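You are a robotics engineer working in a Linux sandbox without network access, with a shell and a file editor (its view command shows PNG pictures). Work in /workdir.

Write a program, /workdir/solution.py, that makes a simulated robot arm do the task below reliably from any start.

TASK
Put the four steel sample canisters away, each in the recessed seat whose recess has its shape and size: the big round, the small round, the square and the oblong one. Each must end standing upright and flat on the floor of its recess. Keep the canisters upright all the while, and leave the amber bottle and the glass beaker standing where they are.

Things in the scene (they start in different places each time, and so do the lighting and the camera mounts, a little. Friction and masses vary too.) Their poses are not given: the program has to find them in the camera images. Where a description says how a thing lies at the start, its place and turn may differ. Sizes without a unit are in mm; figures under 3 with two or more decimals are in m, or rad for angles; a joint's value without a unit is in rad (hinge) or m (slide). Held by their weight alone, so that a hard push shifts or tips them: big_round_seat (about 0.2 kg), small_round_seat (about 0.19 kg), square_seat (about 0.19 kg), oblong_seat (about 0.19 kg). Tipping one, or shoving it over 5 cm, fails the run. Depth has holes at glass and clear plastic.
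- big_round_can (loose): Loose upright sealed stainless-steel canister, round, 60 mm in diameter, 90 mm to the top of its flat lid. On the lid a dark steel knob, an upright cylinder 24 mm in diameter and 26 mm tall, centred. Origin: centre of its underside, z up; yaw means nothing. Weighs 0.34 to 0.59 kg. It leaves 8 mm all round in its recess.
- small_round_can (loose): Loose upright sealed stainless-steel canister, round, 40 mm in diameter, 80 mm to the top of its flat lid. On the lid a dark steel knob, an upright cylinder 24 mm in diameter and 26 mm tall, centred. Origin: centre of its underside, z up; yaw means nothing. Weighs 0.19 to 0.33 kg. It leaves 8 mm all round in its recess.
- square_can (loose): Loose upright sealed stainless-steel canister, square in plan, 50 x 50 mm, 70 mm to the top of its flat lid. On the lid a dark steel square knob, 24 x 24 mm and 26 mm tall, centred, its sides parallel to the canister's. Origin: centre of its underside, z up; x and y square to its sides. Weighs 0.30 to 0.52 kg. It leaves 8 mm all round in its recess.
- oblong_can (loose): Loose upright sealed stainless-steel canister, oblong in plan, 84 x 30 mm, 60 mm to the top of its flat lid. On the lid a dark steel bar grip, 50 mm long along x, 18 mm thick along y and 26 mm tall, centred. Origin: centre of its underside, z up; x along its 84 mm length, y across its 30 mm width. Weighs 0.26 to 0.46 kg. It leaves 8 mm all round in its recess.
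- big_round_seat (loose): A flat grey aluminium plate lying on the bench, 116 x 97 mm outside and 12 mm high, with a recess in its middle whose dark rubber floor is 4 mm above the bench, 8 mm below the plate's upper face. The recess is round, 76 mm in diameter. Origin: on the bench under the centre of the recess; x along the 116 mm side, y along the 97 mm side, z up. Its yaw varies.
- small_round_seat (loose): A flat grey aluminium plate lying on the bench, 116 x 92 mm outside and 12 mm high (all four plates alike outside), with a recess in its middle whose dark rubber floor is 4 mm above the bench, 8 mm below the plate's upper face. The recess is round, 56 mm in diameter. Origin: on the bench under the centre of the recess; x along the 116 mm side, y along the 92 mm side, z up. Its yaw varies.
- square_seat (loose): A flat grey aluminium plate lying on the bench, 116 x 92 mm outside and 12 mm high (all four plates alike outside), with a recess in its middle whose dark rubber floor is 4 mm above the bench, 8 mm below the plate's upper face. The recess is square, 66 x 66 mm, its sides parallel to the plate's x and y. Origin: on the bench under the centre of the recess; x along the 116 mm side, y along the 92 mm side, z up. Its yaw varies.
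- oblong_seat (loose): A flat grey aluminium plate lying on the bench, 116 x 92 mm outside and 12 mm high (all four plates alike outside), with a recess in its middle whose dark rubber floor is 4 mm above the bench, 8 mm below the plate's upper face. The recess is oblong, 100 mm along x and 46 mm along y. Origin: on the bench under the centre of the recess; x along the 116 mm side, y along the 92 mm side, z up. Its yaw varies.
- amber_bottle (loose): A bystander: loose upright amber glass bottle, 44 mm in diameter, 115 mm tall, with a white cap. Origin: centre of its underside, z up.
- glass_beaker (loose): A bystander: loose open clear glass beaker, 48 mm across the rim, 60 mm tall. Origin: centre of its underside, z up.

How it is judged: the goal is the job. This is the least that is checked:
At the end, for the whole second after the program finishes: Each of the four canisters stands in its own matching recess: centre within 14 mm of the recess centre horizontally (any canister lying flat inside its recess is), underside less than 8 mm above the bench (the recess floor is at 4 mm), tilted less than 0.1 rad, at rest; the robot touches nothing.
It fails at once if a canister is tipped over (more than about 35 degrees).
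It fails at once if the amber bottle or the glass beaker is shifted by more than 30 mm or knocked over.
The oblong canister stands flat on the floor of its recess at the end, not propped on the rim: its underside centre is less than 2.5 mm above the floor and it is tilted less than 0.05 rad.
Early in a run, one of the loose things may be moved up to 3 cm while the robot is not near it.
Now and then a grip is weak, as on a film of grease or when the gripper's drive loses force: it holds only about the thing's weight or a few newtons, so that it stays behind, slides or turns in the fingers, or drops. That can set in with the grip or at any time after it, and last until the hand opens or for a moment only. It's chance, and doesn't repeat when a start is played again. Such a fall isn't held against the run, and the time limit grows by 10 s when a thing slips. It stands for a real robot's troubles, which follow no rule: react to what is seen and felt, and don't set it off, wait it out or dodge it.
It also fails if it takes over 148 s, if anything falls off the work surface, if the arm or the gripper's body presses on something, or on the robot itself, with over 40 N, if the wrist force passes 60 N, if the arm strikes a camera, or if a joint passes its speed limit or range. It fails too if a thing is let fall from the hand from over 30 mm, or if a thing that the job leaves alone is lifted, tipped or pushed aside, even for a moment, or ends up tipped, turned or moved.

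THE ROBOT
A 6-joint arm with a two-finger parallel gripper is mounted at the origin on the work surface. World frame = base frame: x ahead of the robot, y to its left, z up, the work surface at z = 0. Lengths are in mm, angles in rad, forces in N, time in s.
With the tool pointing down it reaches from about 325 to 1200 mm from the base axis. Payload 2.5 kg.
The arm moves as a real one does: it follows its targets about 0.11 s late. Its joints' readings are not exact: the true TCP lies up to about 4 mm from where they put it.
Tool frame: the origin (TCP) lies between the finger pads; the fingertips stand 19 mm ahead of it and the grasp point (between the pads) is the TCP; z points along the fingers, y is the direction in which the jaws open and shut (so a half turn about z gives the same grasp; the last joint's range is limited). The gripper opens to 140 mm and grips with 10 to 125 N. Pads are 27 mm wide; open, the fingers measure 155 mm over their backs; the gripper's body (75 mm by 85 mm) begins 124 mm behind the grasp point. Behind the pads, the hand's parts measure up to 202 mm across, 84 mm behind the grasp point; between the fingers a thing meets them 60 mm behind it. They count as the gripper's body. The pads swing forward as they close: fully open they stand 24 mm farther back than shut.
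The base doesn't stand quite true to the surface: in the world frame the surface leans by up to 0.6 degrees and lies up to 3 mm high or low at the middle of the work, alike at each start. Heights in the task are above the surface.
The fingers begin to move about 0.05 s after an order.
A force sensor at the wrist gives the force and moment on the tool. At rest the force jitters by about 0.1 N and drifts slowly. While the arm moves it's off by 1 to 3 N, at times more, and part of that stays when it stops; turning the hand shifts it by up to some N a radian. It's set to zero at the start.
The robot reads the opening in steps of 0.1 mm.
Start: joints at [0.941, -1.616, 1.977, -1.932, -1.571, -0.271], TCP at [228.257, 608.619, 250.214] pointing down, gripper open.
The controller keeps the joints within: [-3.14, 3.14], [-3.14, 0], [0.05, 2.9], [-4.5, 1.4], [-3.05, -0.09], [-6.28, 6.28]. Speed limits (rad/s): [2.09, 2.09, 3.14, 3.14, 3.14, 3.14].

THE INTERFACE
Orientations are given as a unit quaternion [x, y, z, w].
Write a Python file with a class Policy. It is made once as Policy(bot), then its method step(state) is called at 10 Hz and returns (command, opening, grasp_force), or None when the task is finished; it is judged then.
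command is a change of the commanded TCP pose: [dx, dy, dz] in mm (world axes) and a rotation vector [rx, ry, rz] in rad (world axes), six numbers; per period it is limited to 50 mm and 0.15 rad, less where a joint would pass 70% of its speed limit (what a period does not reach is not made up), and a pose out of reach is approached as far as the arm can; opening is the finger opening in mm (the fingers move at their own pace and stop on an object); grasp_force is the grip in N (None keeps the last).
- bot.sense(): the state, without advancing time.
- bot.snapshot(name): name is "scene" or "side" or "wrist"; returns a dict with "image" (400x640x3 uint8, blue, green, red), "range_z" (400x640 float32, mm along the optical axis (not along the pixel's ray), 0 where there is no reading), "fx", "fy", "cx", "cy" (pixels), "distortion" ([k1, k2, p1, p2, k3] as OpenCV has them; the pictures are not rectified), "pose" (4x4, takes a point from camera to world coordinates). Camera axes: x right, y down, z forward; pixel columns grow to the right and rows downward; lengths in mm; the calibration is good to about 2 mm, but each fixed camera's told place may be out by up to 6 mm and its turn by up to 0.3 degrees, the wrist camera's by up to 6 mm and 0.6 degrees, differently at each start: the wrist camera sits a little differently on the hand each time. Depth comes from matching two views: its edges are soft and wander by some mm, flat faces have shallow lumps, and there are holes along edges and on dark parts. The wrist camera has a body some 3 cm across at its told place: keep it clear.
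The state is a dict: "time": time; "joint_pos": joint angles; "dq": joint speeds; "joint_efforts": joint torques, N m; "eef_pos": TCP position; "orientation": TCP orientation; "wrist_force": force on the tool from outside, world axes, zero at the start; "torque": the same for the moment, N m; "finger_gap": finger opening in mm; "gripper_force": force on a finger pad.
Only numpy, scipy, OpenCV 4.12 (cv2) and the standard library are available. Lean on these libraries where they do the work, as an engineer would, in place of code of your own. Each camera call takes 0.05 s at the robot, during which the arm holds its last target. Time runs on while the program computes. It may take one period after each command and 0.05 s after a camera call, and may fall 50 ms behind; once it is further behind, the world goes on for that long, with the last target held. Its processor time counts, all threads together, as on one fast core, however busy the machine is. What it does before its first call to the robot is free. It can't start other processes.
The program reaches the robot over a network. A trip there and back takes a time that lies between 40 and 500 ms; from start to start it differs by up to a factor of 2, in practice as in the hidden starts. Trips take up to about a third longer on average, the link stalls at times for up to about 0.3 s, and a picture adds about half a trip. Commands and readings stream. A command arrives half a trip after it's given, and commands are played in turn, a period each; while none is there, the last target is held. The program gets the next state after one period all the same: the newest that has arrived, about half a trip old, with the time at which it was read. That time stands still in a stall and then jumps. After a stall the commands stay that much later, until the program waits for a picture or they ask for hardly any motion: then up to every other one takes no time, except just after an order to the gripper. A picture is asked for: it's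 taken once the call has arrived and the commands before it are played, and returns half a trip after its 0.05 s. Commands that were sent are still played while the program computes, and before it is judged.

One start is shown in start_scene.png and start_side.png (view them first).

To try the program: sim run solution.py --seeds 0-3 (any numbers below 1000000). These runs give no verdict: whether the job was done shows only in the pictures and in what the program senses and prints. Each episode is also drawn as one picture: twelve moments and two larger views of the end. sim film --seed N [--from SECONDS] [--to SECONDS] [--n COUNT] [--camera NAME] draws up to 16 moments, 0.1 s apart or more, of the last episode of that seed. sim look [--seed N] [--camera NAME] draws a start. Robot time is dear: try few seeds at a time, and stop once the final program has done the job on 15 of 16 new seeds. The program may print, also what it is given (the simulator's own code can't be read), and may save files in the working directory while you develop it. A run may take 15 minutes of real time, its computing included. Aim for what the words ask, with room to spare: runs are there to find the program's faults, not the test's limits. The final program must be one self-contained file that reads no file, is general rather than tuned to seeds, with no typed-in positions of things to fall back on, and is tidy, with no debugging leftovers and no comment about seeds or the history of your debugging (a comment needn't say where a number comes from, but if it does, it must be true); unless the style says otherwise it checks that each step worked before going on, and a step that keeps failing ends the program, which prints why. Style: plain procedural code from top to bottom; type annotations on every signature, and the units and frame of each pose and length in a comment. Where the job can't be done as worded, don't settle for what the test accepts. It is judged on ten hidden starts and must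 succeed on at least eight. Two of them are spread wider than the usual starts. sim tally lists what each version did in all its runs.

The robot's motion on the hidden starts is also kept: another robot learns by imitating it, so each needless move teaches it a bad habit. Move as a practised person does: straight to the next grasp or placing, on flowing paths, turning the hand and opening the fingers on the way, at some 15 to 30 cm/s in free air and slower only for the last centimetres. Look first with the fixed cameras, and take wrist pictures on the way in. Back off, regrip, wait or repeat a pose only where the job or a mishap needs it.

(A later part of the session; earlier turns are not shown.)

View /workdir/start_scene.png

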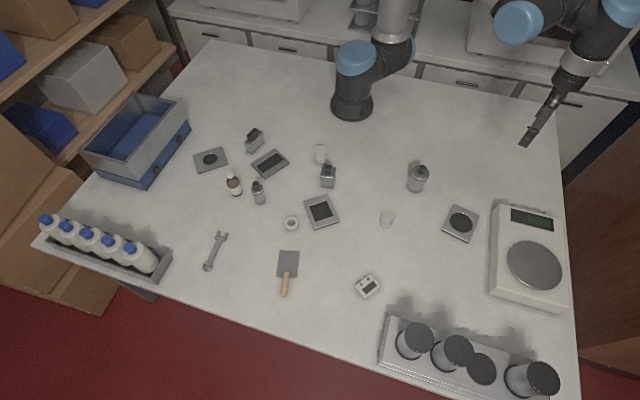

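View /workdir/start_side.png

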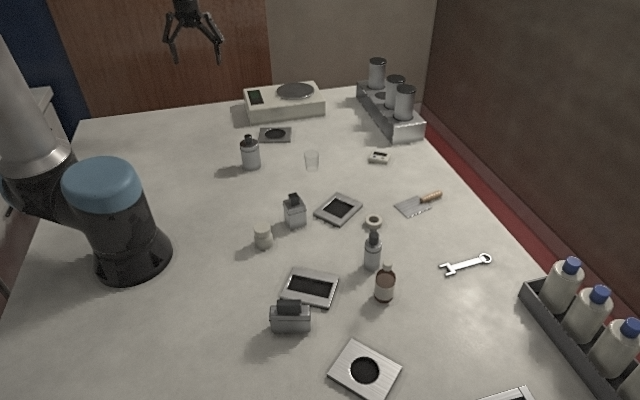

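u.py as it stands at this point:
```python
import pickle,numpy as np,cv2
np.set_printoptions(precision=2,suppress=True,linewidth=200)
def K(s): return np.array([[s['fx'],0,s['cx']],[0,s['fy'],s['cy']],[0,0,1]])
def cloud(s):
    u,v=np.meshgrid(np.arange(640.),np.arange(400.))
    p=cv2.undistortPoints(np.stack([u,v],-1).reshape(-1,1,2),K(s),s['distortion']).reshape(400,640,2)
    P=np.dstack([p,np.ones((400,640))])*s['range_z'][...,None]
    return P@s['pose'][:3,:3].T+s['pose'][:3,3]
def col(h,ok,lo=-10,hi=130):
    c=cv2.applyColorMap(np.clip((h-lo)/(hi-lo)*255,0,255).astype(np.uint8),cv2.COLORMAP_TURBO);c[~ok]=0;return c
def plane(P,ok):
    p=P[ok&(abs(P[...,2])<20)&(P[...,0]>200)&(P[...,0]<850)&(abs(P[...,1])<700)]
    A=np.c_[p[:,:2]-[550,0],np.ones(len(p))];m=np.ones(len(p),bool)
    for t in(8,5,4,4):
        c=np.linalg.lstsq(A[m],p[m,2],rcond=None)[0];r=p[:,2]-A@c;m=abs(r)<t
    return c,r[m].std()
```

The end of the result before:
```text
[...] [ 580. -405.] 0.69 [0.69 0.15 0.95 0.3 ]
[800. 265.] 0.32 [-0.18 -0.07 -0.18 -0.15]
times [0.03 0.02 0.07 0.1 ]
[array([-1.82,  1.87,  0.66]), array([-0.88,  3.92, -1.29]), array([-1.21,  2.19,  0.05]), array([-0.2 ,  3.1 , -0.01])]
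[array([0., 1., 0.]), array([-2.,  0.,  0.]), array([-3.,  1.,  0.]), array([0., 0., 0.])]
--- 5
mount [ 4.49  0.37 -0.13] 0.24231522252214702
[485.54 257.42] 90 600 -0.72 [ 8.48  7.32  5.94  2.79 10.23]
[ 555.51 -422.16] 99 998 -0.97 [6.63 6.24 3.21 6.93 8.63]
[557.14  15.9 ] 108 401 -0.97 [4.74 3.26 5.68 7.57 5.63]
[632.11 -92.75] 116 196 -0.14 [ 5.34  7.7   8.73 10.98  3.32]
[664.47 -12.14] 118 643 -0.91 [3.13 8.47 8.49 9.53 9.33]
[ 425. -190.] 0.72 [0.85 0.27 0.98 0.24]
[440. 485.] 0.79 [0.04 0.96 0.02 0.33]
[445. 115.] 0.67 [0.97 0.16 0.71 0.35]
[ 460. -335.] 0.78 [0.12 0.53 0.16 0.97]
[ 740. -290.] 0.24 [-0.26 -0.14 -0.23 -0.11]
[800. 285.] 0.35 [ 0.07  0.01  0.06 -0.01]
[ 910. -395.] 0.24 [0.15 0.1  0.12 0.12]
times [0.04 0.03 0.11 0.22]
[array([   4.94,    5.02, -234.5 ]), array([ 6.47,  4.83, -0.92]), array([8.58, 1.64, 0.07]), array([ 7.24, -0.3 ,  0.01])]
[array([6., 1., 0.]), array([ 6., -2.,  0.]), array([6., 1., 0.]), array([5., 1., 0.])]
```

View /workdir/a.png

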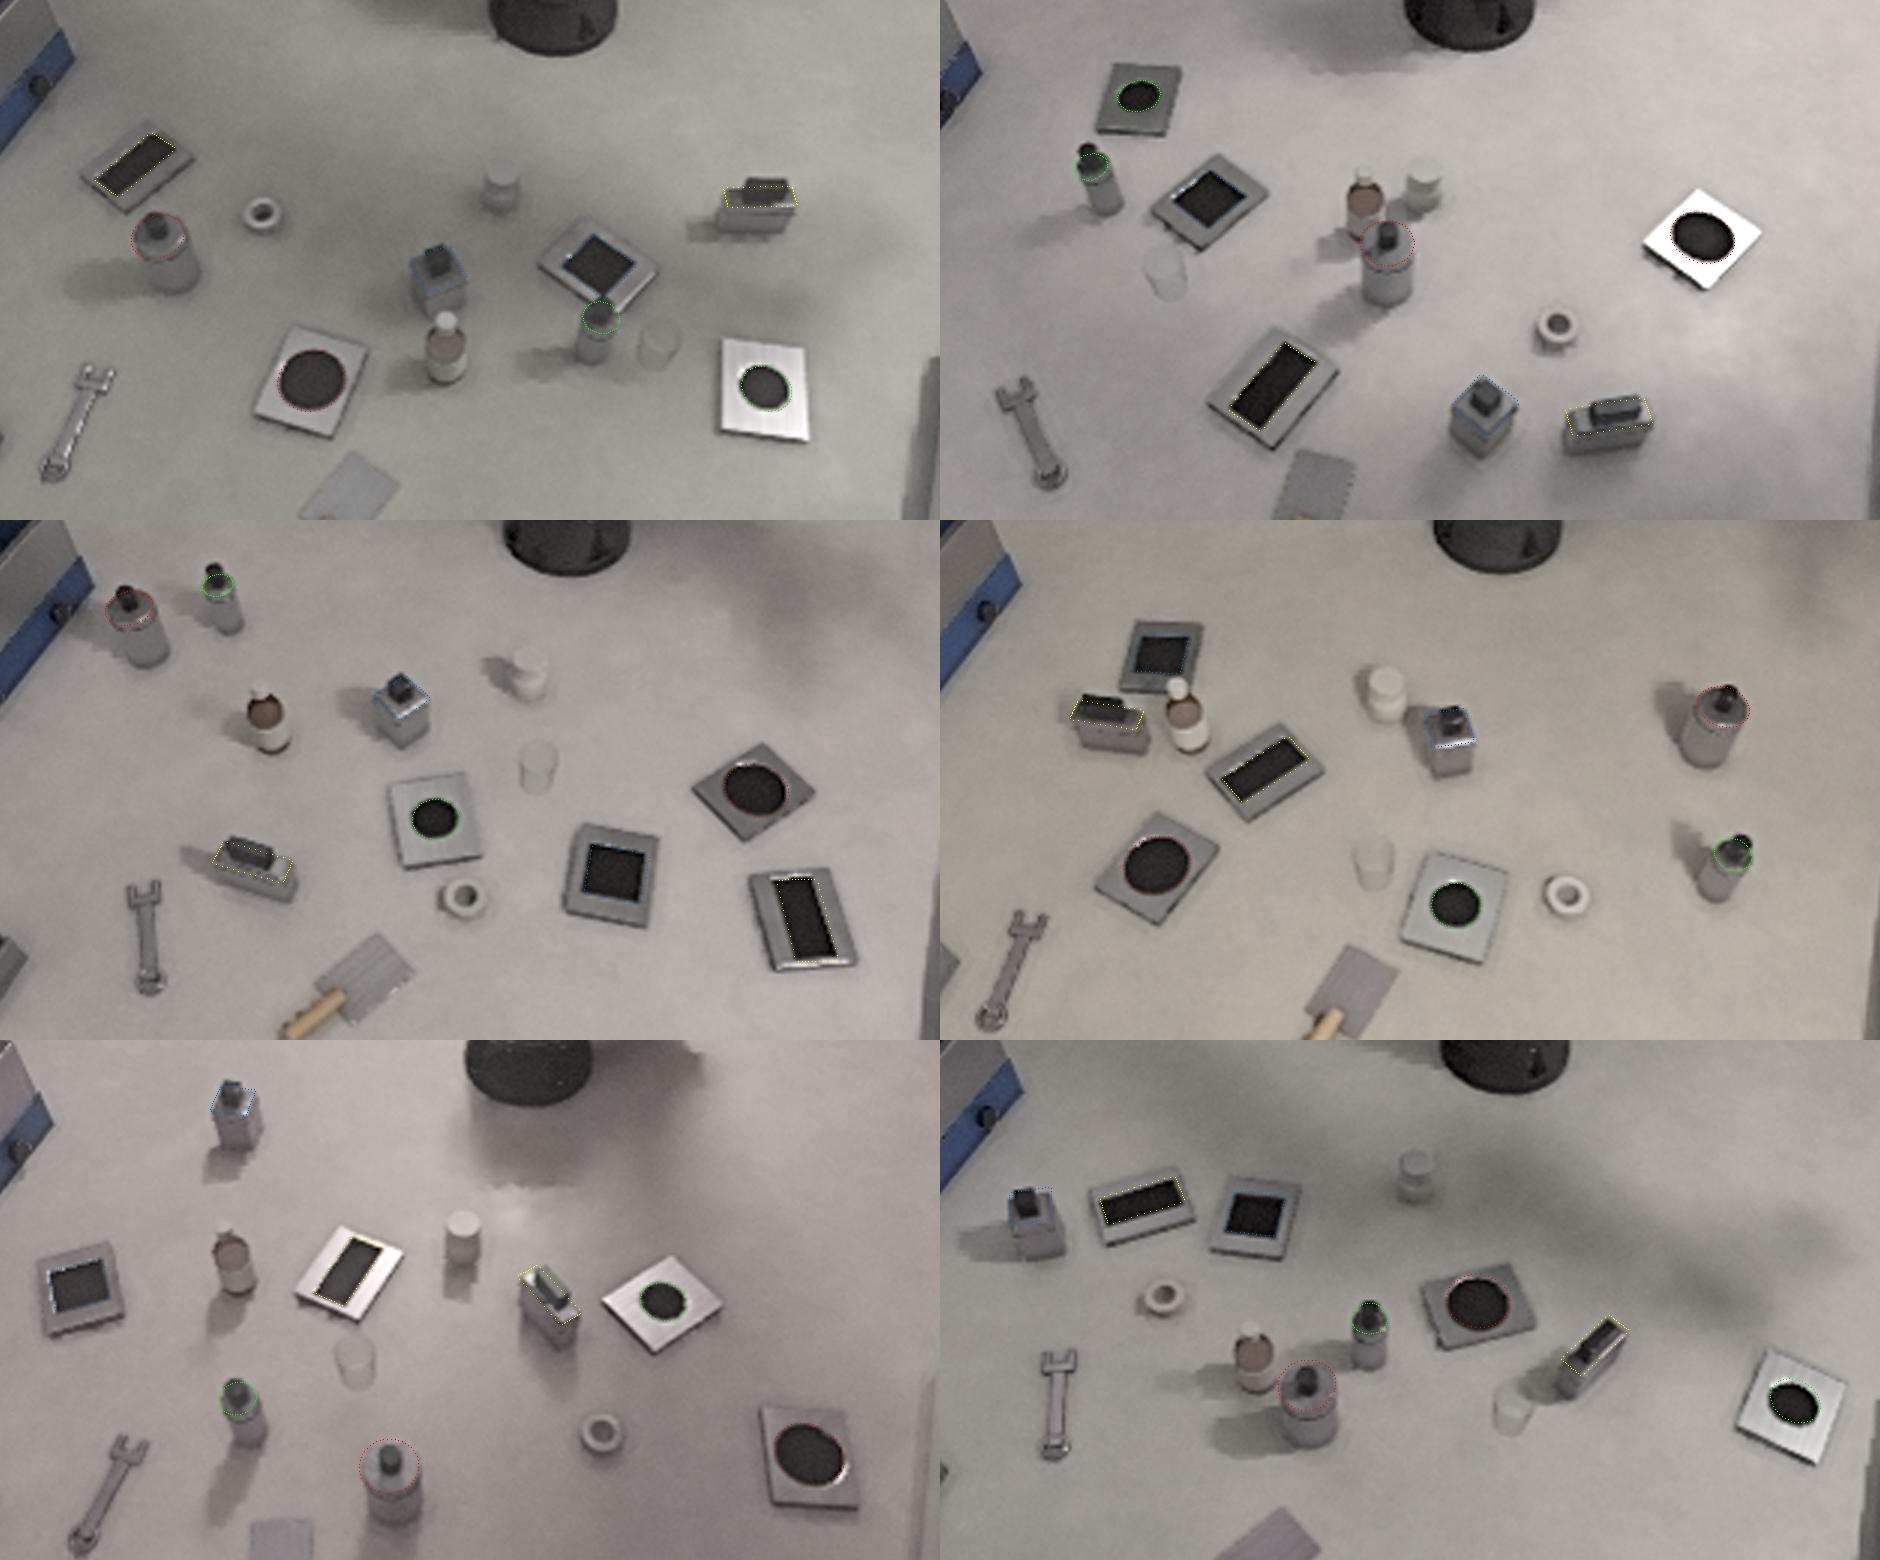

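```bash
cd /workdir; cat > p2.py <<'E'


def locate_can(view: View, kind: Kind, guess: Array, tool: Array) -> Optional[tuple[Array, float]]:
    """A canister's spot and its underside's height (bench frame, mm) in a wrist view."""
    cloud = off_hand(points_between(view, 25, kind.top + 22)[::3], tool).astype(float)
    fits = []
    for xy in peaks(height_map(cloud), 35, kind.top - 6, kind.top + 18):
        if np.linalg.norm(xy - guess[:2]) < 70:
            near = cloud[np.linalg.norm(cloud[:, :2] - xy, axis=1) < 52]
            crown = near[near[:, 2] > near[:, 2].max() - 10]
            centre, base = crown[:, :2].mean(axis=0), np.median(crown[:, 2]) - kind.top
            near = cloud[np.linalg.norm(cloud[:, :2] - centre, axis=1) < np.hypot(*kind.body) + 3]
            spot, miss = fit_container(near[::1 + len(near) // 1000] - [0, 0, base], kind, centre)
            print('can', spot, centre, base, miss, guess)
            fits.append((miss, spot, base))
    miss, spot, base = min(fits, key=lambda fit: fit[0], default=(np.inf, guess, 0.0))
    return (spot, base) if miss < 3.0 else None


def off_hand(points: Array, tool: Array) -> Array:
    """Those bench points (mm) that are not on the hand; `tool` is 4x4, tool to bench."""
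    x, y, z = transform(np.linalg.inv(tool), points).T
    return points[(z > TIP + 6) | (abs(x) > 45) | (abs(y) > 105)]


def locate_seat(view: View, kind: Kind, guess: Array) -> Optional[Array]:
    shade = unhidden_shade(view, 2)
    yaws = guess[2] + (np.linspace(-0.3, 0.3, 9) if kind.period else np.zeros(1))
    start, score = search_recess([view], [shade], kind, guess[:2], 40, yaws)
    rim, normals = outline(np.add(kind.body, PLAY), kind.period)

    def model(spot: Array) -> tuple[Array, Array]:
        return (at_height(turned(rim, spot[2]) + spot[:2], RIM_Z),
                at_height(turned(normals, spot[2] + np.pi / 2), 0.0))

    spot, on_edge = fit_outline(view, shade, model, start, np.array([5, 5, 0.1]), (7, 3))
    print('seat', spot, start, score, on_edge.mean(), guess)
    return spot

TIP=19.0
PERIOD=0.1
GRIP=40.0

def tool_frame(state):
    return rigid(Rotation.from_quat(state["orientation"]), state["eef_pos"])

def send(robot, pose):
    goal = np.linalg.inv(robot.bench) @ rigid(Rotation.from_euler("xz", [np.pi, pose[3]]), pose[:3] - [0, 0, robot.rise])
    turn = Rotation.from_matrix(goal[:3, :3] @ robot.sent[:3, :3].T).as_rotvec()
    change = np.concatenate([goal[:3, 3] - robot.sent[:3, 3], turn])
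    robot.sent, robot.pose = goal, pose
    return change, robot.opening, GRIP

METRIC=np.array([1,1,1,220.])
def trajectory(corners, blend, speed, accel, end_speed=15.):
    corners = np.array(corners) * METRIC
    run = np.append(0, np.cumsum(np.linalg.norm(np.diff(corners, axis=0), axis=1)))
    along = np.linspace(0, run[-1], int(run[-1]) + 3)
    path = np.column_stack([np.interp(along, run, column) for column in corners.T])
    half = min(int(blend), len(path) - 1)
    path = np.pad(path, ((half, half), (0, 0)), "reflect", reflect_type="odd")
    path = ndimage.uniform_filter1d(path, 2 * half + 1, axis=0)[half:-half]
    steps = np.linalg.norm(np.diff(path, axis=0), axis=1) + 1e-6
    bend = np.linalg.norm(np.diff(np.diff(path, axis=0) / steps[:, None], axis=0), axis=1) / steps[1:]
    squared = np.concatenate([[15.**2], np.minimum(speed ** 2, accel / (bend + 1e-9)), [end_speed ** 2]])
    ramp = 2 * accel * np.append(0, np.cumsum(steps))
    squared = np.minimum.accumulate(squared - ramp) + ramp
    speeds = np.sqrt(np.minimum.accumulate((squared + ramp)[::-1])[::-1] - ramp)
    times = np.append(0, np.cumsum(2 * steps / (speeds[1:] + speeds[:-1])))
    ticks = np.linspace(0, times[-1], int(np.ceil(times[-1] / PERIOD)) + 1)[1:]
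    return np.column_stack([np.interp(ticks, times, column) for column in path.T]) / METRIC

def wrist_view(robot):
    shot = robot.bot.snapshot("wrist")
    tool = robot.bench @ shot["pose"] @ np.linalg.inv(robot.told_mount)
    view = make_view(shot, tool @ robot.mount)
    plane=bench_plane(view)
    level = levelling(plane, tool[:3, 3])
    robot.rise = (level @ tool)[2, 3] - tool[2, 3]
    print('wrist',plane[:2]*1000,robot.rise,tool[:3,3],robot.pose)
    return reframed(view, level), level @ tool

def run(robot):
    bot=robot.bot
    shots=[bot.snapshot(n) for n in('scene','side','wrist')]
    robot.sent=tool_frame(robot.state);robot.rise=0
    robot.told_mount=np.linalg.inv(robot.sent)@shots[2]['pose'];robot.mount=calibrate_mount(shots[2],robot.told_mount)
    vs=[make_view(s,s['pose']) for s in shots[:2]]
    robot.bench=levelling(np.mean([bench_plane(v) for v in vs],0),np.zeros(3))
    vs=[reframed(v,robot.bench) for v in vs]
    vs=[reframed(v,levelling(bench_plane(v),v.camera[:3,3])) for v in vs]
    cans,seats=find_cans(vs),find_seats(vs)
    t=robot.bench@robot.sent;robot.pose=np.append(t[:3,3],np.arctan2(t[1,0],t[0,0]))
    def go(c,b,v,a):
        for p in trajectory([robot.pose,*c],b,v,a): yield send(robot,p)
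    def wait(n):
        for _ in range(n): yield send(robot,robot.pose)
    for k in CANS:
        print('==',k.name,robot.state['time'])
        robot.opening=58
        c=cans[k];yaw=nearest_yaw(c[2],k.period,robot.pose[3]);p=robot.pose
        mid=(p[:2]+c[:2])/2;mid*=max(1,420/np.linalg.norm(mid))
        yield from go([[*p[:2],max(p[2],185),p[3]],[*mid,185,(p[3]+yaw)/2],[*c[:2],185,yaw],[*c[:2],k.top+50,yaw]],35,280,700)
        v,t=wrist_view(robot);locate_can(v,k,c,t)
        yield from wait(3)
        v,t=wrist_view(robot);c,base=locate_can(v,k,c,t)
        yaw=nearest_yaw(c[2],k.period,yaw);g=k.lid+TIP+5
        yield from go([[*c[:2],k.top+28,yaw],[*c[:2],g,yaw]],10,120,500)
        yield from wait(1);robot.opening=0;yield from wait(8)
        [bot.snapshot(n) for n in('scene','side','wrist')]
        s=seats[k];y2=nearest_yaw(s[2],k.period,yaw)
        mid=(s[:2]+c[:2])/2;mid*=max(1,420/np.linalg.norm(mid))
        yield from go([[*c[:2],g+150,yaw],[*mid,g+150,(yaw+y2)/2],[*s[:2],g+150,y2],[*s[:2],g+38,y2]],20,250,600)
        v,t=wrist_view(robot);locate_seat(v,k,s)
        yield from wait(3)
        v,t=wrist_view(robot);s2=locate_seat(v,k,s)
        if np.linalg.norm(s2[:2]-s[:2])<40: s=s2
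        y2=nearest_yaw(s[2],k.period,y2)
        yield from go([[*s[:2],g+22,y2],[*s[:2],g+8,y2]],6,60,300)
        f0=robot.state['wrist_force'][2]
        for _ in range(20):
            yield send(robot,robot.pose-[0,0,.5,0])
            z=(robot.bench@tool_frame(robot.state))[2,3]+robot.rise-g
            print('  ',round(robot.pose[2]-g,2),round(z,2),robot.state['wrist_force'],robot.state['finger_gap'],robot.state['gripper_force'])
            if robot.state['wrist_force'][2]-f0>6:break
        for _ in range(4):
            yield from wait(1);print('    ',(robot.bench@tool_frame(robot.state))[2,3]+robot.rise-g,robot.state['wrist_force'])
        robot.opening=58;yield from wait(5)
    yield from go([robot.pose+[0,0,60,0]],10,200,600)

class Policy:
    def __init__(self, bot):
        self.robot=SimpleNamespace(bot=bot);self.steps=run(self.robot)
    def step(self,state):
        self.robot.state=state
        return next(self.steps,None)
E
cat > wrap.py <<'E'

import pickle as _pk, time as _tm
np.set_printoptions(precision=2,suppress=True,linewidth=200)
_P=Policy
class _Bot:
    def __init__(s,b): s.b=b;s.shots=[]
    def sense(s): return s.b.sense()
    def snapshot(s,n):
        r=s.b.snapshot(n);s.shots.append((n,s.b.sense()['time'],r));return r
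class Policy:
    def __init__(s,bot): s.b=_Bot(bot);s.p=_P(s.b);s.log=[]
    def step(s,st):
        try: r=s.p.step(st)
        except Exception:
            import traceback;print(traceback.format_exc());r=None
        s.log.append((st,r))
        if r is None:
            k=_tm.time_ns()//1000000%10**9;print('LOG',k)
            _pk.dump(dict(shots=s.b.shots,log=s.log,robot={a:getattr(s.p.robot,a,None) for a in('bench','mount','told_mount')}),open(f'/workdir/data/r{k}.pkl','wb'))
        return r
E
cat p1.py p2.py wrap.py > dev.py; time sim run dev.py --seeds 0; ls pics
```

```text
seed 0: ran (51.52 s, 0.53 s of it while the program computed)
  peaks (forces smoothed over 0.04 s; joint_speed as a share of its limit): {'wrist_N': 41.63, 'joint_speed': 0.31}
  printed:
    == big round 0.0
    wrist [-3.88  0.66] 3.80373275082448 [ 601.33 -281.58  170.54] [ 603.03 -285.51  166.      1.21]
    can [ 602.53 -290.26 -233.94] [ 603.11 -288.22] 0.1560516357421875 0.6889109274635726 [ 603.03 -285.51  -58.35]
    wrist [-3.94  0.42] 3.807171113867952 [ 602.99 -285.48  162.23] [ 603.03 -285.51  166.      1.21]
    can [ 602.34 -289.89  167.17] [ 603.41 -288.09] 0.1046295166015625 0.6687170724988563 [ 603.03 -285.51  -58.35]
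    wrist [-4.23  1.73] 3.925910176582903 [674.36 -69.78 152.95] [675.   -70.   152.     1.21]
    seat [676.75 -73.23   0.02] [677. -68.   0.] 0.4423542320728302 0.5 [675. -70.   0.]
    wrist [-4.27  1.8 ] 3.9765211794967286 [674.62 -69.86 147.59] [675.   -70.   152.     1.21]
    seat [676.85 -73.04   0.04] [675. -70.   0.] 0.45814013481140137 0.5 [675. -70.   0.]
       7.5 10.08 [ 0.18  0.2  -5.26] 21.522 39.075857223942876
       7.0 7.79 [-0.06 -0.02 -5.35] 21.522 39.07591491937637
       6.5 6.98 [-0.17  0.21 -5.01] 21.522 39.07621183432639
       6.0 6.47 [-0.26  0.26 -4.91] 21.522 39.07607523724437
       5.5 5.97 [-0.11  0.35 -4.79] 21.522 39.07660251483321
       5.0 5.52 [ 0.02  0.28 -4.88] 21.522 39.07646119594574
       4.5 4.98 [-0.09  0.11 -4.91] 21.522 39.07630308531225
       4.0 4.5 [ 0.    0.36 -4.87] 21.522 39.07611748203635
       3.5 4.15 [-1.91  1.06  1.68] 21.522 39.64057750068605
         4.09449200216325 [-5.01  1.88 10.13]
         4.067143920874685 [-6.49  2.56 13.46]
         4.073665689850387 [-6.65  2.59 13.56]
         4.071460326045866 [-6.69  2.57 13.51]
    == small round 13.7917
    wrist [-6.49  0.04] 5.437210344637776 [519.65 213.49 157.43] [518.96 214.96 156.     1.21]
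    can [534.64 222.87 318.91] [534.47 224.78] -0.0843505859375 0.7103466078480158 [518.96 214.96  28.16]
    wrist [-6.55  0.18] 5.481977085683155 [518.95 214.96 150.56] [518.96 214.96 156.     1.21]
    can [534.32 223.26 -86.99] [534.62 224.9 ] -0.0216217041015625 0.6817718989528359 [518.96 214.96  28.16]
    wrist [-7.28 -0.21] 6.147997783244847 [499.62 410.8  141.73] [500.   411.   142.     1.21]
    seat [505.39 406.22  -0.09] [510. 407.   0.] 0.5229203104972839 0.5416666666666666 [500. 411.   0.]
    wrist [-7.39 -0.32] 6.182184433921293 [499.83 410.92 135.66] [500.   411.   142.     1.21]
    seat [505.26 406.2   -0.01] [508. 409.   0.] 0.5194867253303528 0.5208333333333334 [500. 411.   0.]
       7.5 10.49 [ 0.25  0.45 -2.37] 21.522 39.04889831319451
       7.0 8.07 [-0.2   0.4  -2.13] 21.522 39.04872444458306
       6.5 7.32 [-0.17  0.01 -1.89] 21.522 39.048948772251606
       6.0 6.75 [-0.06  0.09 -1.88] 21.522 39.048915887251496
       5.5 6.29 [-0.17  0.14 -1.87] 21.522 39.04895964078605
       5.0 5.77 [ 0.01  0.17 -1.95] 21.522 39.04924102127552
       4.5 5.27 [-0.14  0.32 -1.99] 21.522 39.04936317354441
       4.0 4.81 [-0.05  0.35 -2.07] 21.522 39.04886615462601
       3.5 4.26 [-0.67  0.16  1.6 ] 21.522 39.34046451933682
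       3.0 4.17 [-2.78 -0.28  8.36] 21.522 39.93924619629979
         4.109308152200327 [-4.06 -0.58 12.95]
         4.046740853324863 [-5.71 -0.89 18.39]
         4.06052374080862 [-6.04 -0.95 18.29]
         4.056767688467261 [-6.04 -1.01 18.29]
    == square 24.6417
    wrist [-4.62  4.79] 4.952848741381956 [517.98  23.59 144.81] [518.15  23.29 146.     0.78]
    can [520.3   18.61   0.82] [521.6  20.6] -0.032928466796875 0.699097214646077 [518.15  23.29   0.78]
    wrist [-4.5   4.71] 4.889558292669392 [518.15  23.29 141.03] [518.15  23.29 146.     0.78]
    can [518.76  20.18   0.79] [521.99  20.39] 0.007946014404296875 0.6768090663157083 [518.15  23.29   0.78]
    wrist [-6.64  0.86] 5.751836829239579 [408.38 189.96 132.23] [409.   190.   132.     1.17]
    seat [413.05 186.77   1.19] [417.   188.     1.24] 0.550119161605835 0.5625 [409.   190.     1.17]
    wrist [-6.57  0.85] 5.707099024150182 [408.57 189.98 125.85] [409.   190.   132.     1.17]
    seat [413.19 186.78   1.2 ] [417.   188.     1.24] 0.5583586096763611 0.5625 [409.   190.     1.17]
       7.5 10.34 [-0.19 -0.07 -5.2 ] 22.235999999999997 39.15850639343262
       7.0 7.96 [-0.26  0.45 -4.82] 22.235999999999997 39.1587370634079
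       6.5 7.09 [ 0.    0.19 -4.71] 22.235999999999997 39.1597044467926
       6.0 6.56 [ 0.06  0.28 -4.44] 22.235999999999997 39.159459471702576
       5.5 6.06 [-0.03  0.25 -4.63] 22.235999999999997 39.158692359924316
       5.0 5.56 [ 0.08  0.1  -4.85] 22.235999999999997 39.15916621685028
       4.5 5.06 [ 0.12  0.26 -4.87] 22.235999999999997 39.159119725227356
       4.0 4.58 [ 0.29 -0.   -4.92] 22.235999999999997 39.15921449661255
       3.5 4.21 [-0.72  0.05  0.75] 22.235999999999997 39.7436785697937
       3.0 4.11 [-9.8  -0.62 18.5 ] 22.235999999999997 41.43697500228882
         4.03464054182615 [-17.42  -1.28  33.52]
         4.003081593686829 [-18.32  -1.46  36.41]
         4.01158070699644 [-18.9   -1.55  37.18]
         3.994488419403197 [-19.06  -1.61  37.04]
    == oblong 36.2417
    wrist [-5.61 -6.96] 6.834463672803167 [275.07 347.48 136.1 ] [275.12 347.61 136.     1.96]
    can [281.33 345.9    1.99] [280.42 348.77] 0.0865020751953125 0.7359956170051468 [275.12 347.61   1.96]
    can [281.33 345.9    1.99] [280.42 348.77] 0.0865020751953125 0.7359956170051468 [275.12 347.61   1.96]
    wrist [-5.72 -7.  ] 6.789261340110727 [275.11 347.6  129.18] [275.12 347.61 136.     1.96]
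    can [281.07 345.82   1.97] [280.49 348.42] 0.0566558837890625 0.7209254722760964 [275.12 347.61   1.96]
    wrist [ 6.57 -9.29] 3.8333583727536507 [ 472.71 -412.55  120.37] [ 473.   -413.    122.      2.86]
    seat [ 476.18 -416.67    2.79] [ 475.   -411.      2.86] 0.3103996515274048 0.2916666666666667 [ 473.   -413.      2.86]
    wrist [ 6.51 -9.16] 3.901176455333186 [ 472.9  -412.81  117.85] [ 473.   -413.    122.      2.86]
    seat [ 476.26 -416.4     2.8 ] [ 477.   -411.      2.86] 0.3538567125797272 0.3541666666666667 [ 473.   -413.      2.86]
       7.5 10.77 [-1.14 -0.72 -3.42] 16.218 39.81722295284271
       7.0 8.05 [-1.18 -0.7  -3.56] 16.218 39.817875623703
       6.5 7.17 [-1.32 -0.81 -2.99] 16.218 39.82189893722534
       6.0 6.67 [-1.59 -0.98 -3.22] 16.218 39.82243537902832
       5.5 6.17 [-1.72 -1.13 -3.2 ] 16.218 39.82270896434784
       5.0 5.71 [-1.79 -1.17 -3.14] 16.218 39.82295572757721
       4.5 5.17 [-1.6  -0.95 -3.14] 16.218 39.823880195617676
       4.0 4.68 [-1.7  -1.07 -2.97] 16.218 39.82374966144562
       3.5 4.26 [-5.01  1.1   5.4 ] 16.218 40.72325885295868
         4.1738464792884145 [-9.8   6.13 17.51]
         4.1356964559693665 [-10.33   6.82  19.81]
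         4.14052112745901 [-10.45   6.95  19.93]
         4.142846126307816 [-10.37   7.03  19.8 ]
    LOG 188544040
seed 0 drawn, picture: /workdir/pics/film_7_0.png
1 run
film_7_0.png

real	1m20.516s
user	0m0.047s
sys	0m0.004s
```

```bash
cd /workdir; cat > t2.py <<'E'
import pickle
exec(open('p1.py').read()+open('p2.py').read())
from u import col
def draw(im,v,half,per,spot,z,c,k=2):
    p=project(v,at_height(turned(outline(np.array(half,float),per)[0],spot[2])+spot[:2],z))[0]
    for q in p: cv2.circle(im,tuple(np.rint(q*k+(k-1)/2).astype(int)),0,c,-1)
d=pickle.load(open('data/r188544040.pkl','rb'))
W=[s for n,t,s in d['shots'] if n=='wrist'][1:]
r=SimpleNamespace(**d['robot'],pose=None);rows=[]
for i,k in enumerate(CANS):
    row=[]
    for j in(0,3,4):
        s=W[5*i+j];r.bot=SimpleNamespace(snapshot=lambda n:s);v,t=wrist_view(r)
        g=np.array([*t[:2,3],np.arctan2(t[1,0],t[0,0])])
        im=cv2.resize(cv2.convertScaleAbs(s['image'],alpha=1.5),None,fx=2,fy=2,interpolation=cv2.INTER_CUBIC)
        if j==0:
            c,b=locate_can(v,k,g,t);draw(im,v,k.body,k.period,c,k.lid,(0,255,0));draw(im,v,k.knob,k.period,c,k.top,(0,255,0))
        else:
            c=locate_seat(v,k,g);draw(im,v,np.add(k.body,8),k.period,c,12,(0,255,0));draw(im,v,k.body,k.period,g,t[2,3]-24,(0,0,255))
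        if j<4: row.append(im[230:680,410:790])
        if j<4: row.append(cv2.resize(col(v.points[...,2],v.solid,0,170),None,fx=2,fy=2,interpolation=0)[230:680,410:790])
        else: row.append(im[230:680,410:790])
    rows.append(np.hstack(row))
cv2.imwrite('a.png',np.vstack(rows))
E
python3 t2.py >/dev/null
```

View /workdir/a.png

View /workdir/pics/film_7_0.png

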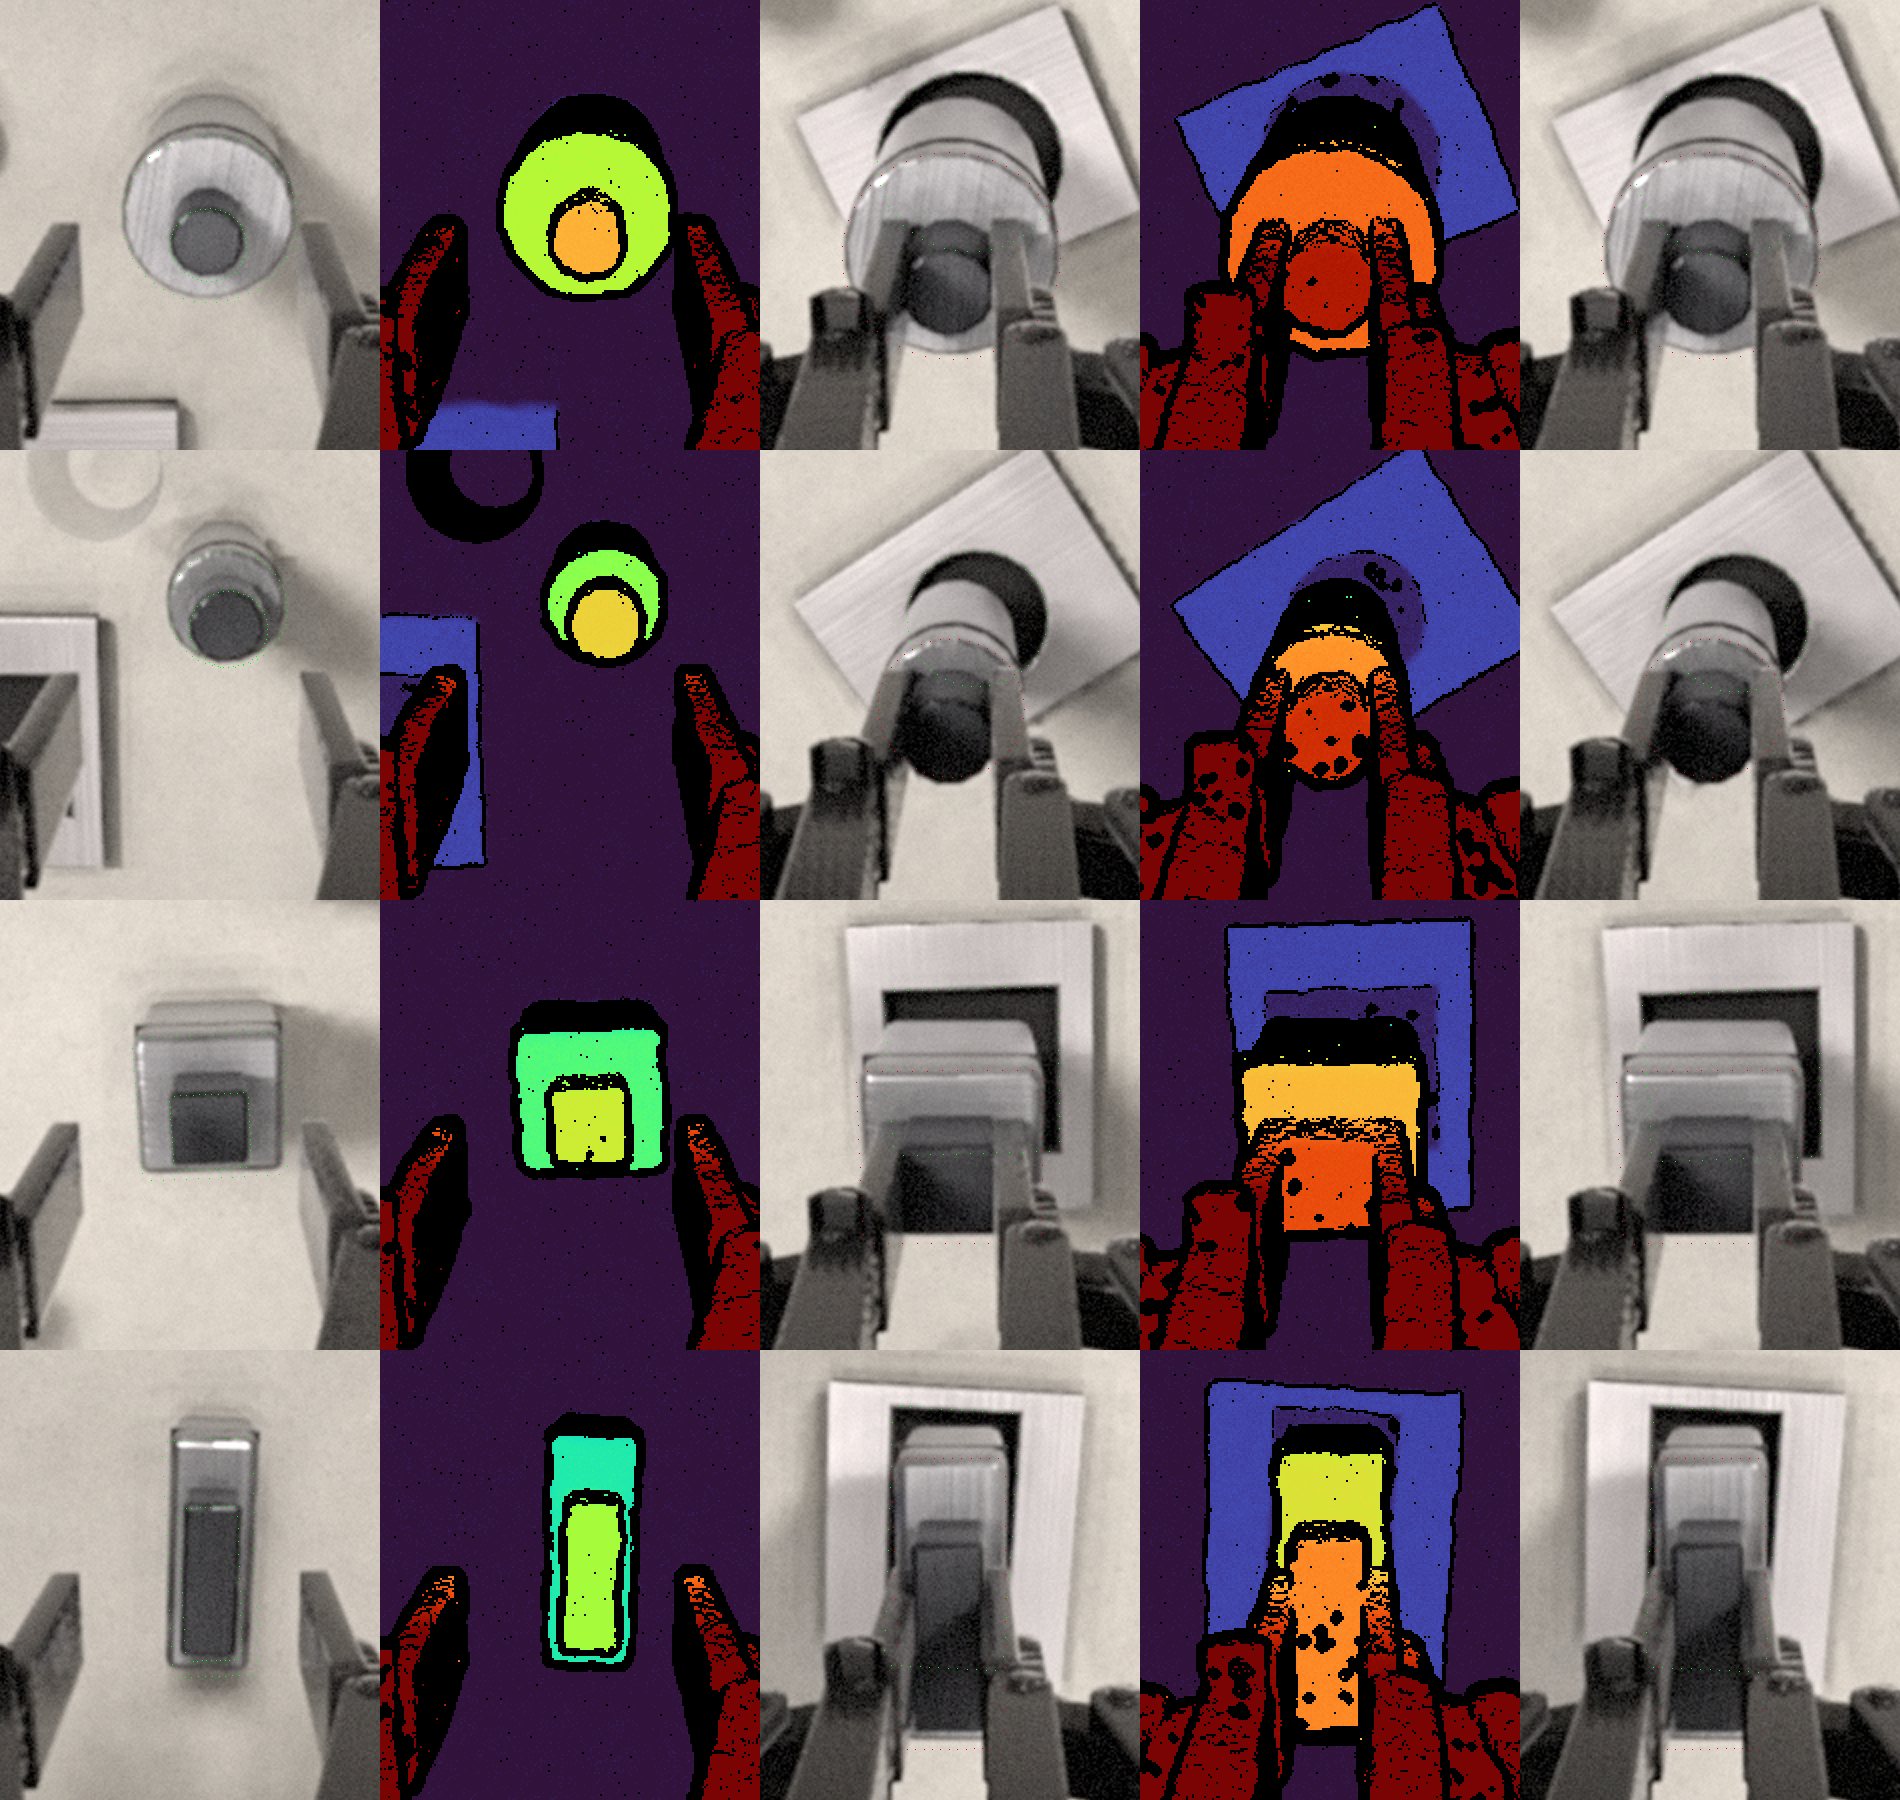

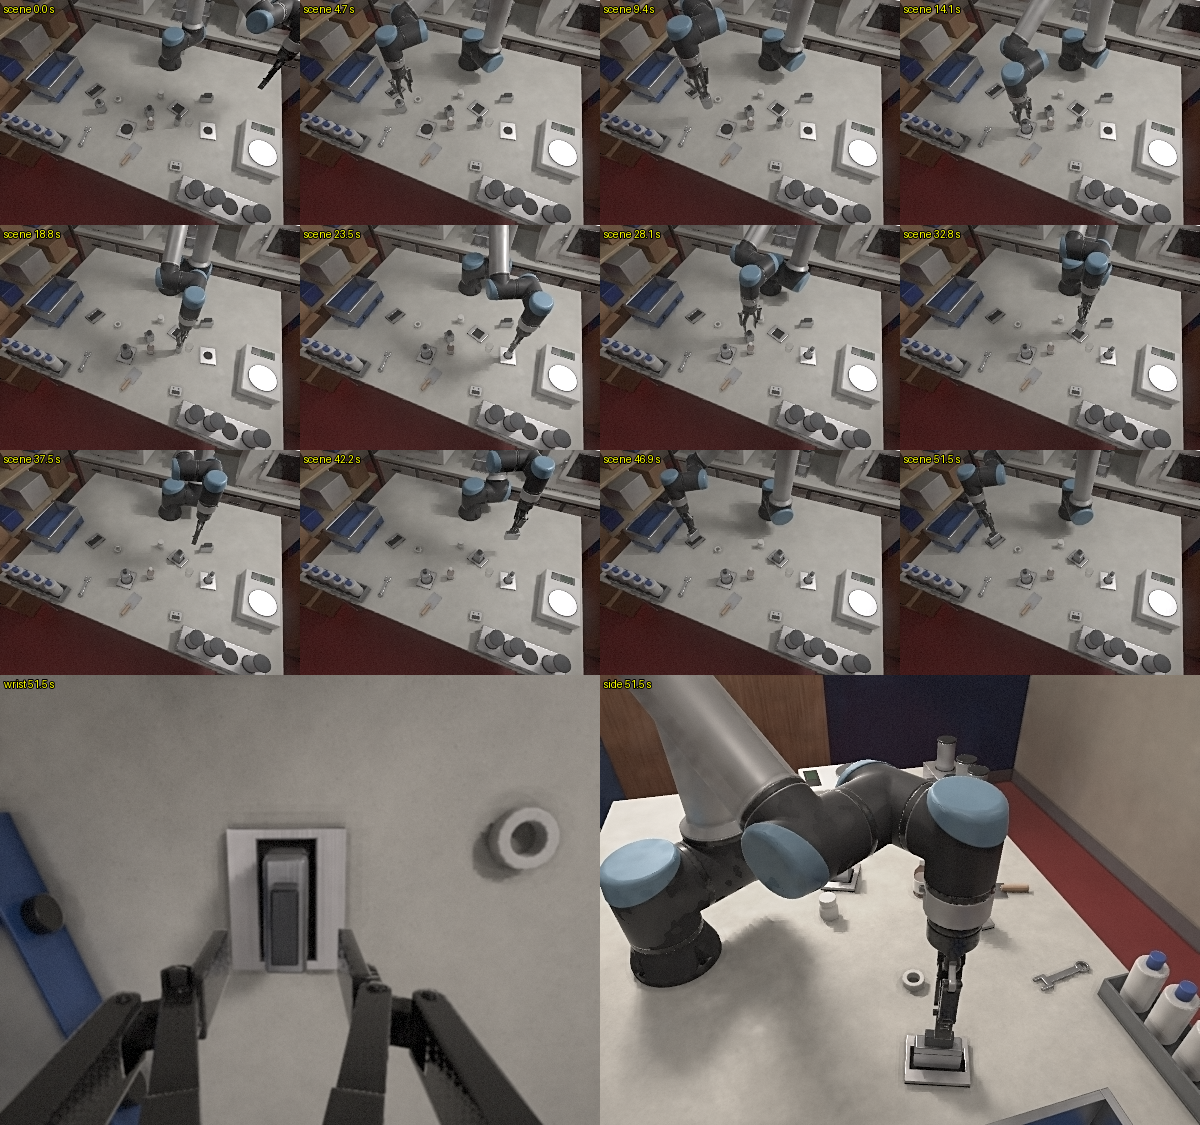

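```bash
cd /workdir; cat > t3.py <<'E'
import pickle
exec(open('p1.py').read()+open('p2.py').read())
np.set_printoptions(precision=1,suppress=True,linewidth=200)
d=pickle.load(open('data/r188544040.pkl','rb'))
L=d['log'];n=0
for i in range(1,len(L)-1):
    if L[i][1][1]!=L[i-1][1][1] and n<2:
        n+=1
        for s,c in L[i:i+(30 if n==1 else 8)]: print(s['time'],c[1],round(s['finger_gap'],1),round(s['gripper_force'],1),s['wrist_force'],s['eef_pos'])
W=[s for n,t,s in d['shots'] if n=='wrist'][1:]
for j in(0,3):
    v=make_view(W[j],d['robot']['mount']);P=v.points[v.solid];P=P[abs(P[:,0])<30]
    print([(z,round(float(np.percentile(abs(P[abs(P[:,2]-z)<4,1]),99.5)))) for z in range(10,-100,-10)])
E
python3 t3.py
```

```text
6.4583 0 58.0 0.0 [-0.2  0.1 -0.6] [ 602.8 -289.1  118.5]
6.55 0 58.0 0.0 [-0.4 -0.1 -0.5] [ 602.8 -289.1  115.6]
6.6583 0 46.0 0.0 [-0.   0.2 -0.1] [ 602.9 -289.2  115. ]
6.7583 0 21.7 36.1 [-4.5  3.5 22.2] [ 603.  -289.2  115. ]
6.8583 0 21.5 39.6 [-0.4 -0.1  2.1] [ 603.1 -289.4  115.2]
6.9583 0 21.5 39.6 [-0.3 -0.1  2. ] [ 603.1 -289.4  115.2]
7.0583 0 21.5 39.6 [-0.2 -0.1  2. ] [ 603.1 -289.4  115.2]
7.1583 0 21.5 39.6 [-0.2 -0.1  2.1] [ 603.1 -289.3  115.2]
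7.2583 0 21.5 39.6 [-0.3 -0.1  2.1] [ 603.1 -289.4  115.2]
7.9083 0 21.5 39.6 [-0.3 -0.1  2.1] [ 603.1 -289.4  115.2]
8.0083 0 21.5 39.1 [-0.5  0.1 -5.9] [ 602.6 -288.9  116.1]
8.1083 0 21.5 39.1 [-0.1  0.1 -5.6] [ 602.5 -288.7  121.5]
8.2 0 21.5 39.1 [-0.7  0.4 -5.8] [ 602.5 -288.7  131.5]
8.3083 0 21.5 39.1 [-0.2 -0.3 -6. ] [ 602.7 -288.6  149.5]
8.4083 0 21.5 39.1 [-0.  -0.3 -5.3] [ 603.  -288.6  171.2]
8.5083 0 21.5 39.1 [-0.3  1.2 -5.2] [ 603.3 -288.6  195.2]
8.6083 0 21.5 39.1 [-0.  -0.9 -5.5] [ 603.5 -288.6  218.3]
8.7083 0 21.5 39.1 [-0.  -0.8 -3.5] [ 603.7 -288.3  237.5]
8.8083 0 21.5 39.1 [ 0.1 -0.3 -4.6] [ 604.3 -286.6  251.2]
8.9083 0 21.5 39.1 [-0.3 -0.9 -4.3] [ 606.  -281.4  259.4]
9.0083 0 21.5 39.1 [-0.4 -1.4 -3.9] [ 608.6 -273.4  263.2]
9.1083 0 21.5 39.1 [-0.9 -1.3 -4.8] [ 613.1 -259.8  264.1]
9.2083 0 21.5 39.1 [-1.  -1.6 -5.8] [ 619.4 -240.8  264.1]
9.3083 0 21.5 39.1 [-0.3 -0.8 -5.4] [ 626.7 -218.6  263.9]
9.4083 0 21.5 39.1 [-0.5 -0.2 -3.7] [ 634.3 -195.6  263.8]
9.45 0 21.5 39.1 [ 0.   0.  -4.2] [ 637.5 -185.9  263.7]
9.6083 0 21.5 39.1 [ 1.2 -0.5 -3.7] [ 649.6 -149.3  263.4]
9.7083 0 21.5 39.1 [-0.4 -0.  -5.4] [ 657.1 -126.4  263.2]
9.8083 0 21.5 39.1 [ 0.1  0.5 -5. ] [ 664.  -105.5  263.1]
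9.9083 0 21.5 39.1 [-0.   1.4 -5. ] [669.4 -89.1 262.5]
13.2917 58 21.5 40.7 [-6.7  2.6 13.5] [677.6 -72.4 117.2]
13.3917 58 21.5 40.7 [-6.6  2.5 13.5] [677.6 -72.4 117.2]
13.4917 58 33.6 0.0 [-0.2  0.2 -0. ] [677.5 -72.3 116.9]
13.5917 58 56.8 0.0 [-0.   0.2  0.1] [677.5 -72.3 116.7]
13.6917 58 58.0 0.0 [0.1 0.2 0.2] [677.5 -72.3 116.6]
13.7917 58 58.0 0.0 [-0.1  0.1  0.1] [677.5 -72.3 116.6]
13.8917 58 58.0 0.0 [0.  0.2 0.1] [677.5 -72.4 116.6]
13.9917 58 58.0 0.0 [-0.4  0.2  0. ] [677.3 -72.3 117.9]
[(10, 34), (0, 37), (-10, 38), (-20, 43), (-30, 42), (-40, 36), (-50, 47), (-60, 59), (-70, 59), (-80, 60), (-90, 60)]
[(10, 17), (0, 17), (-10, 23), (-20, 23), (-30, 23), (-40, 22), (-50, 31), (-60, 41), (-70, 44), (-80, 47), (-90, 48)]
```

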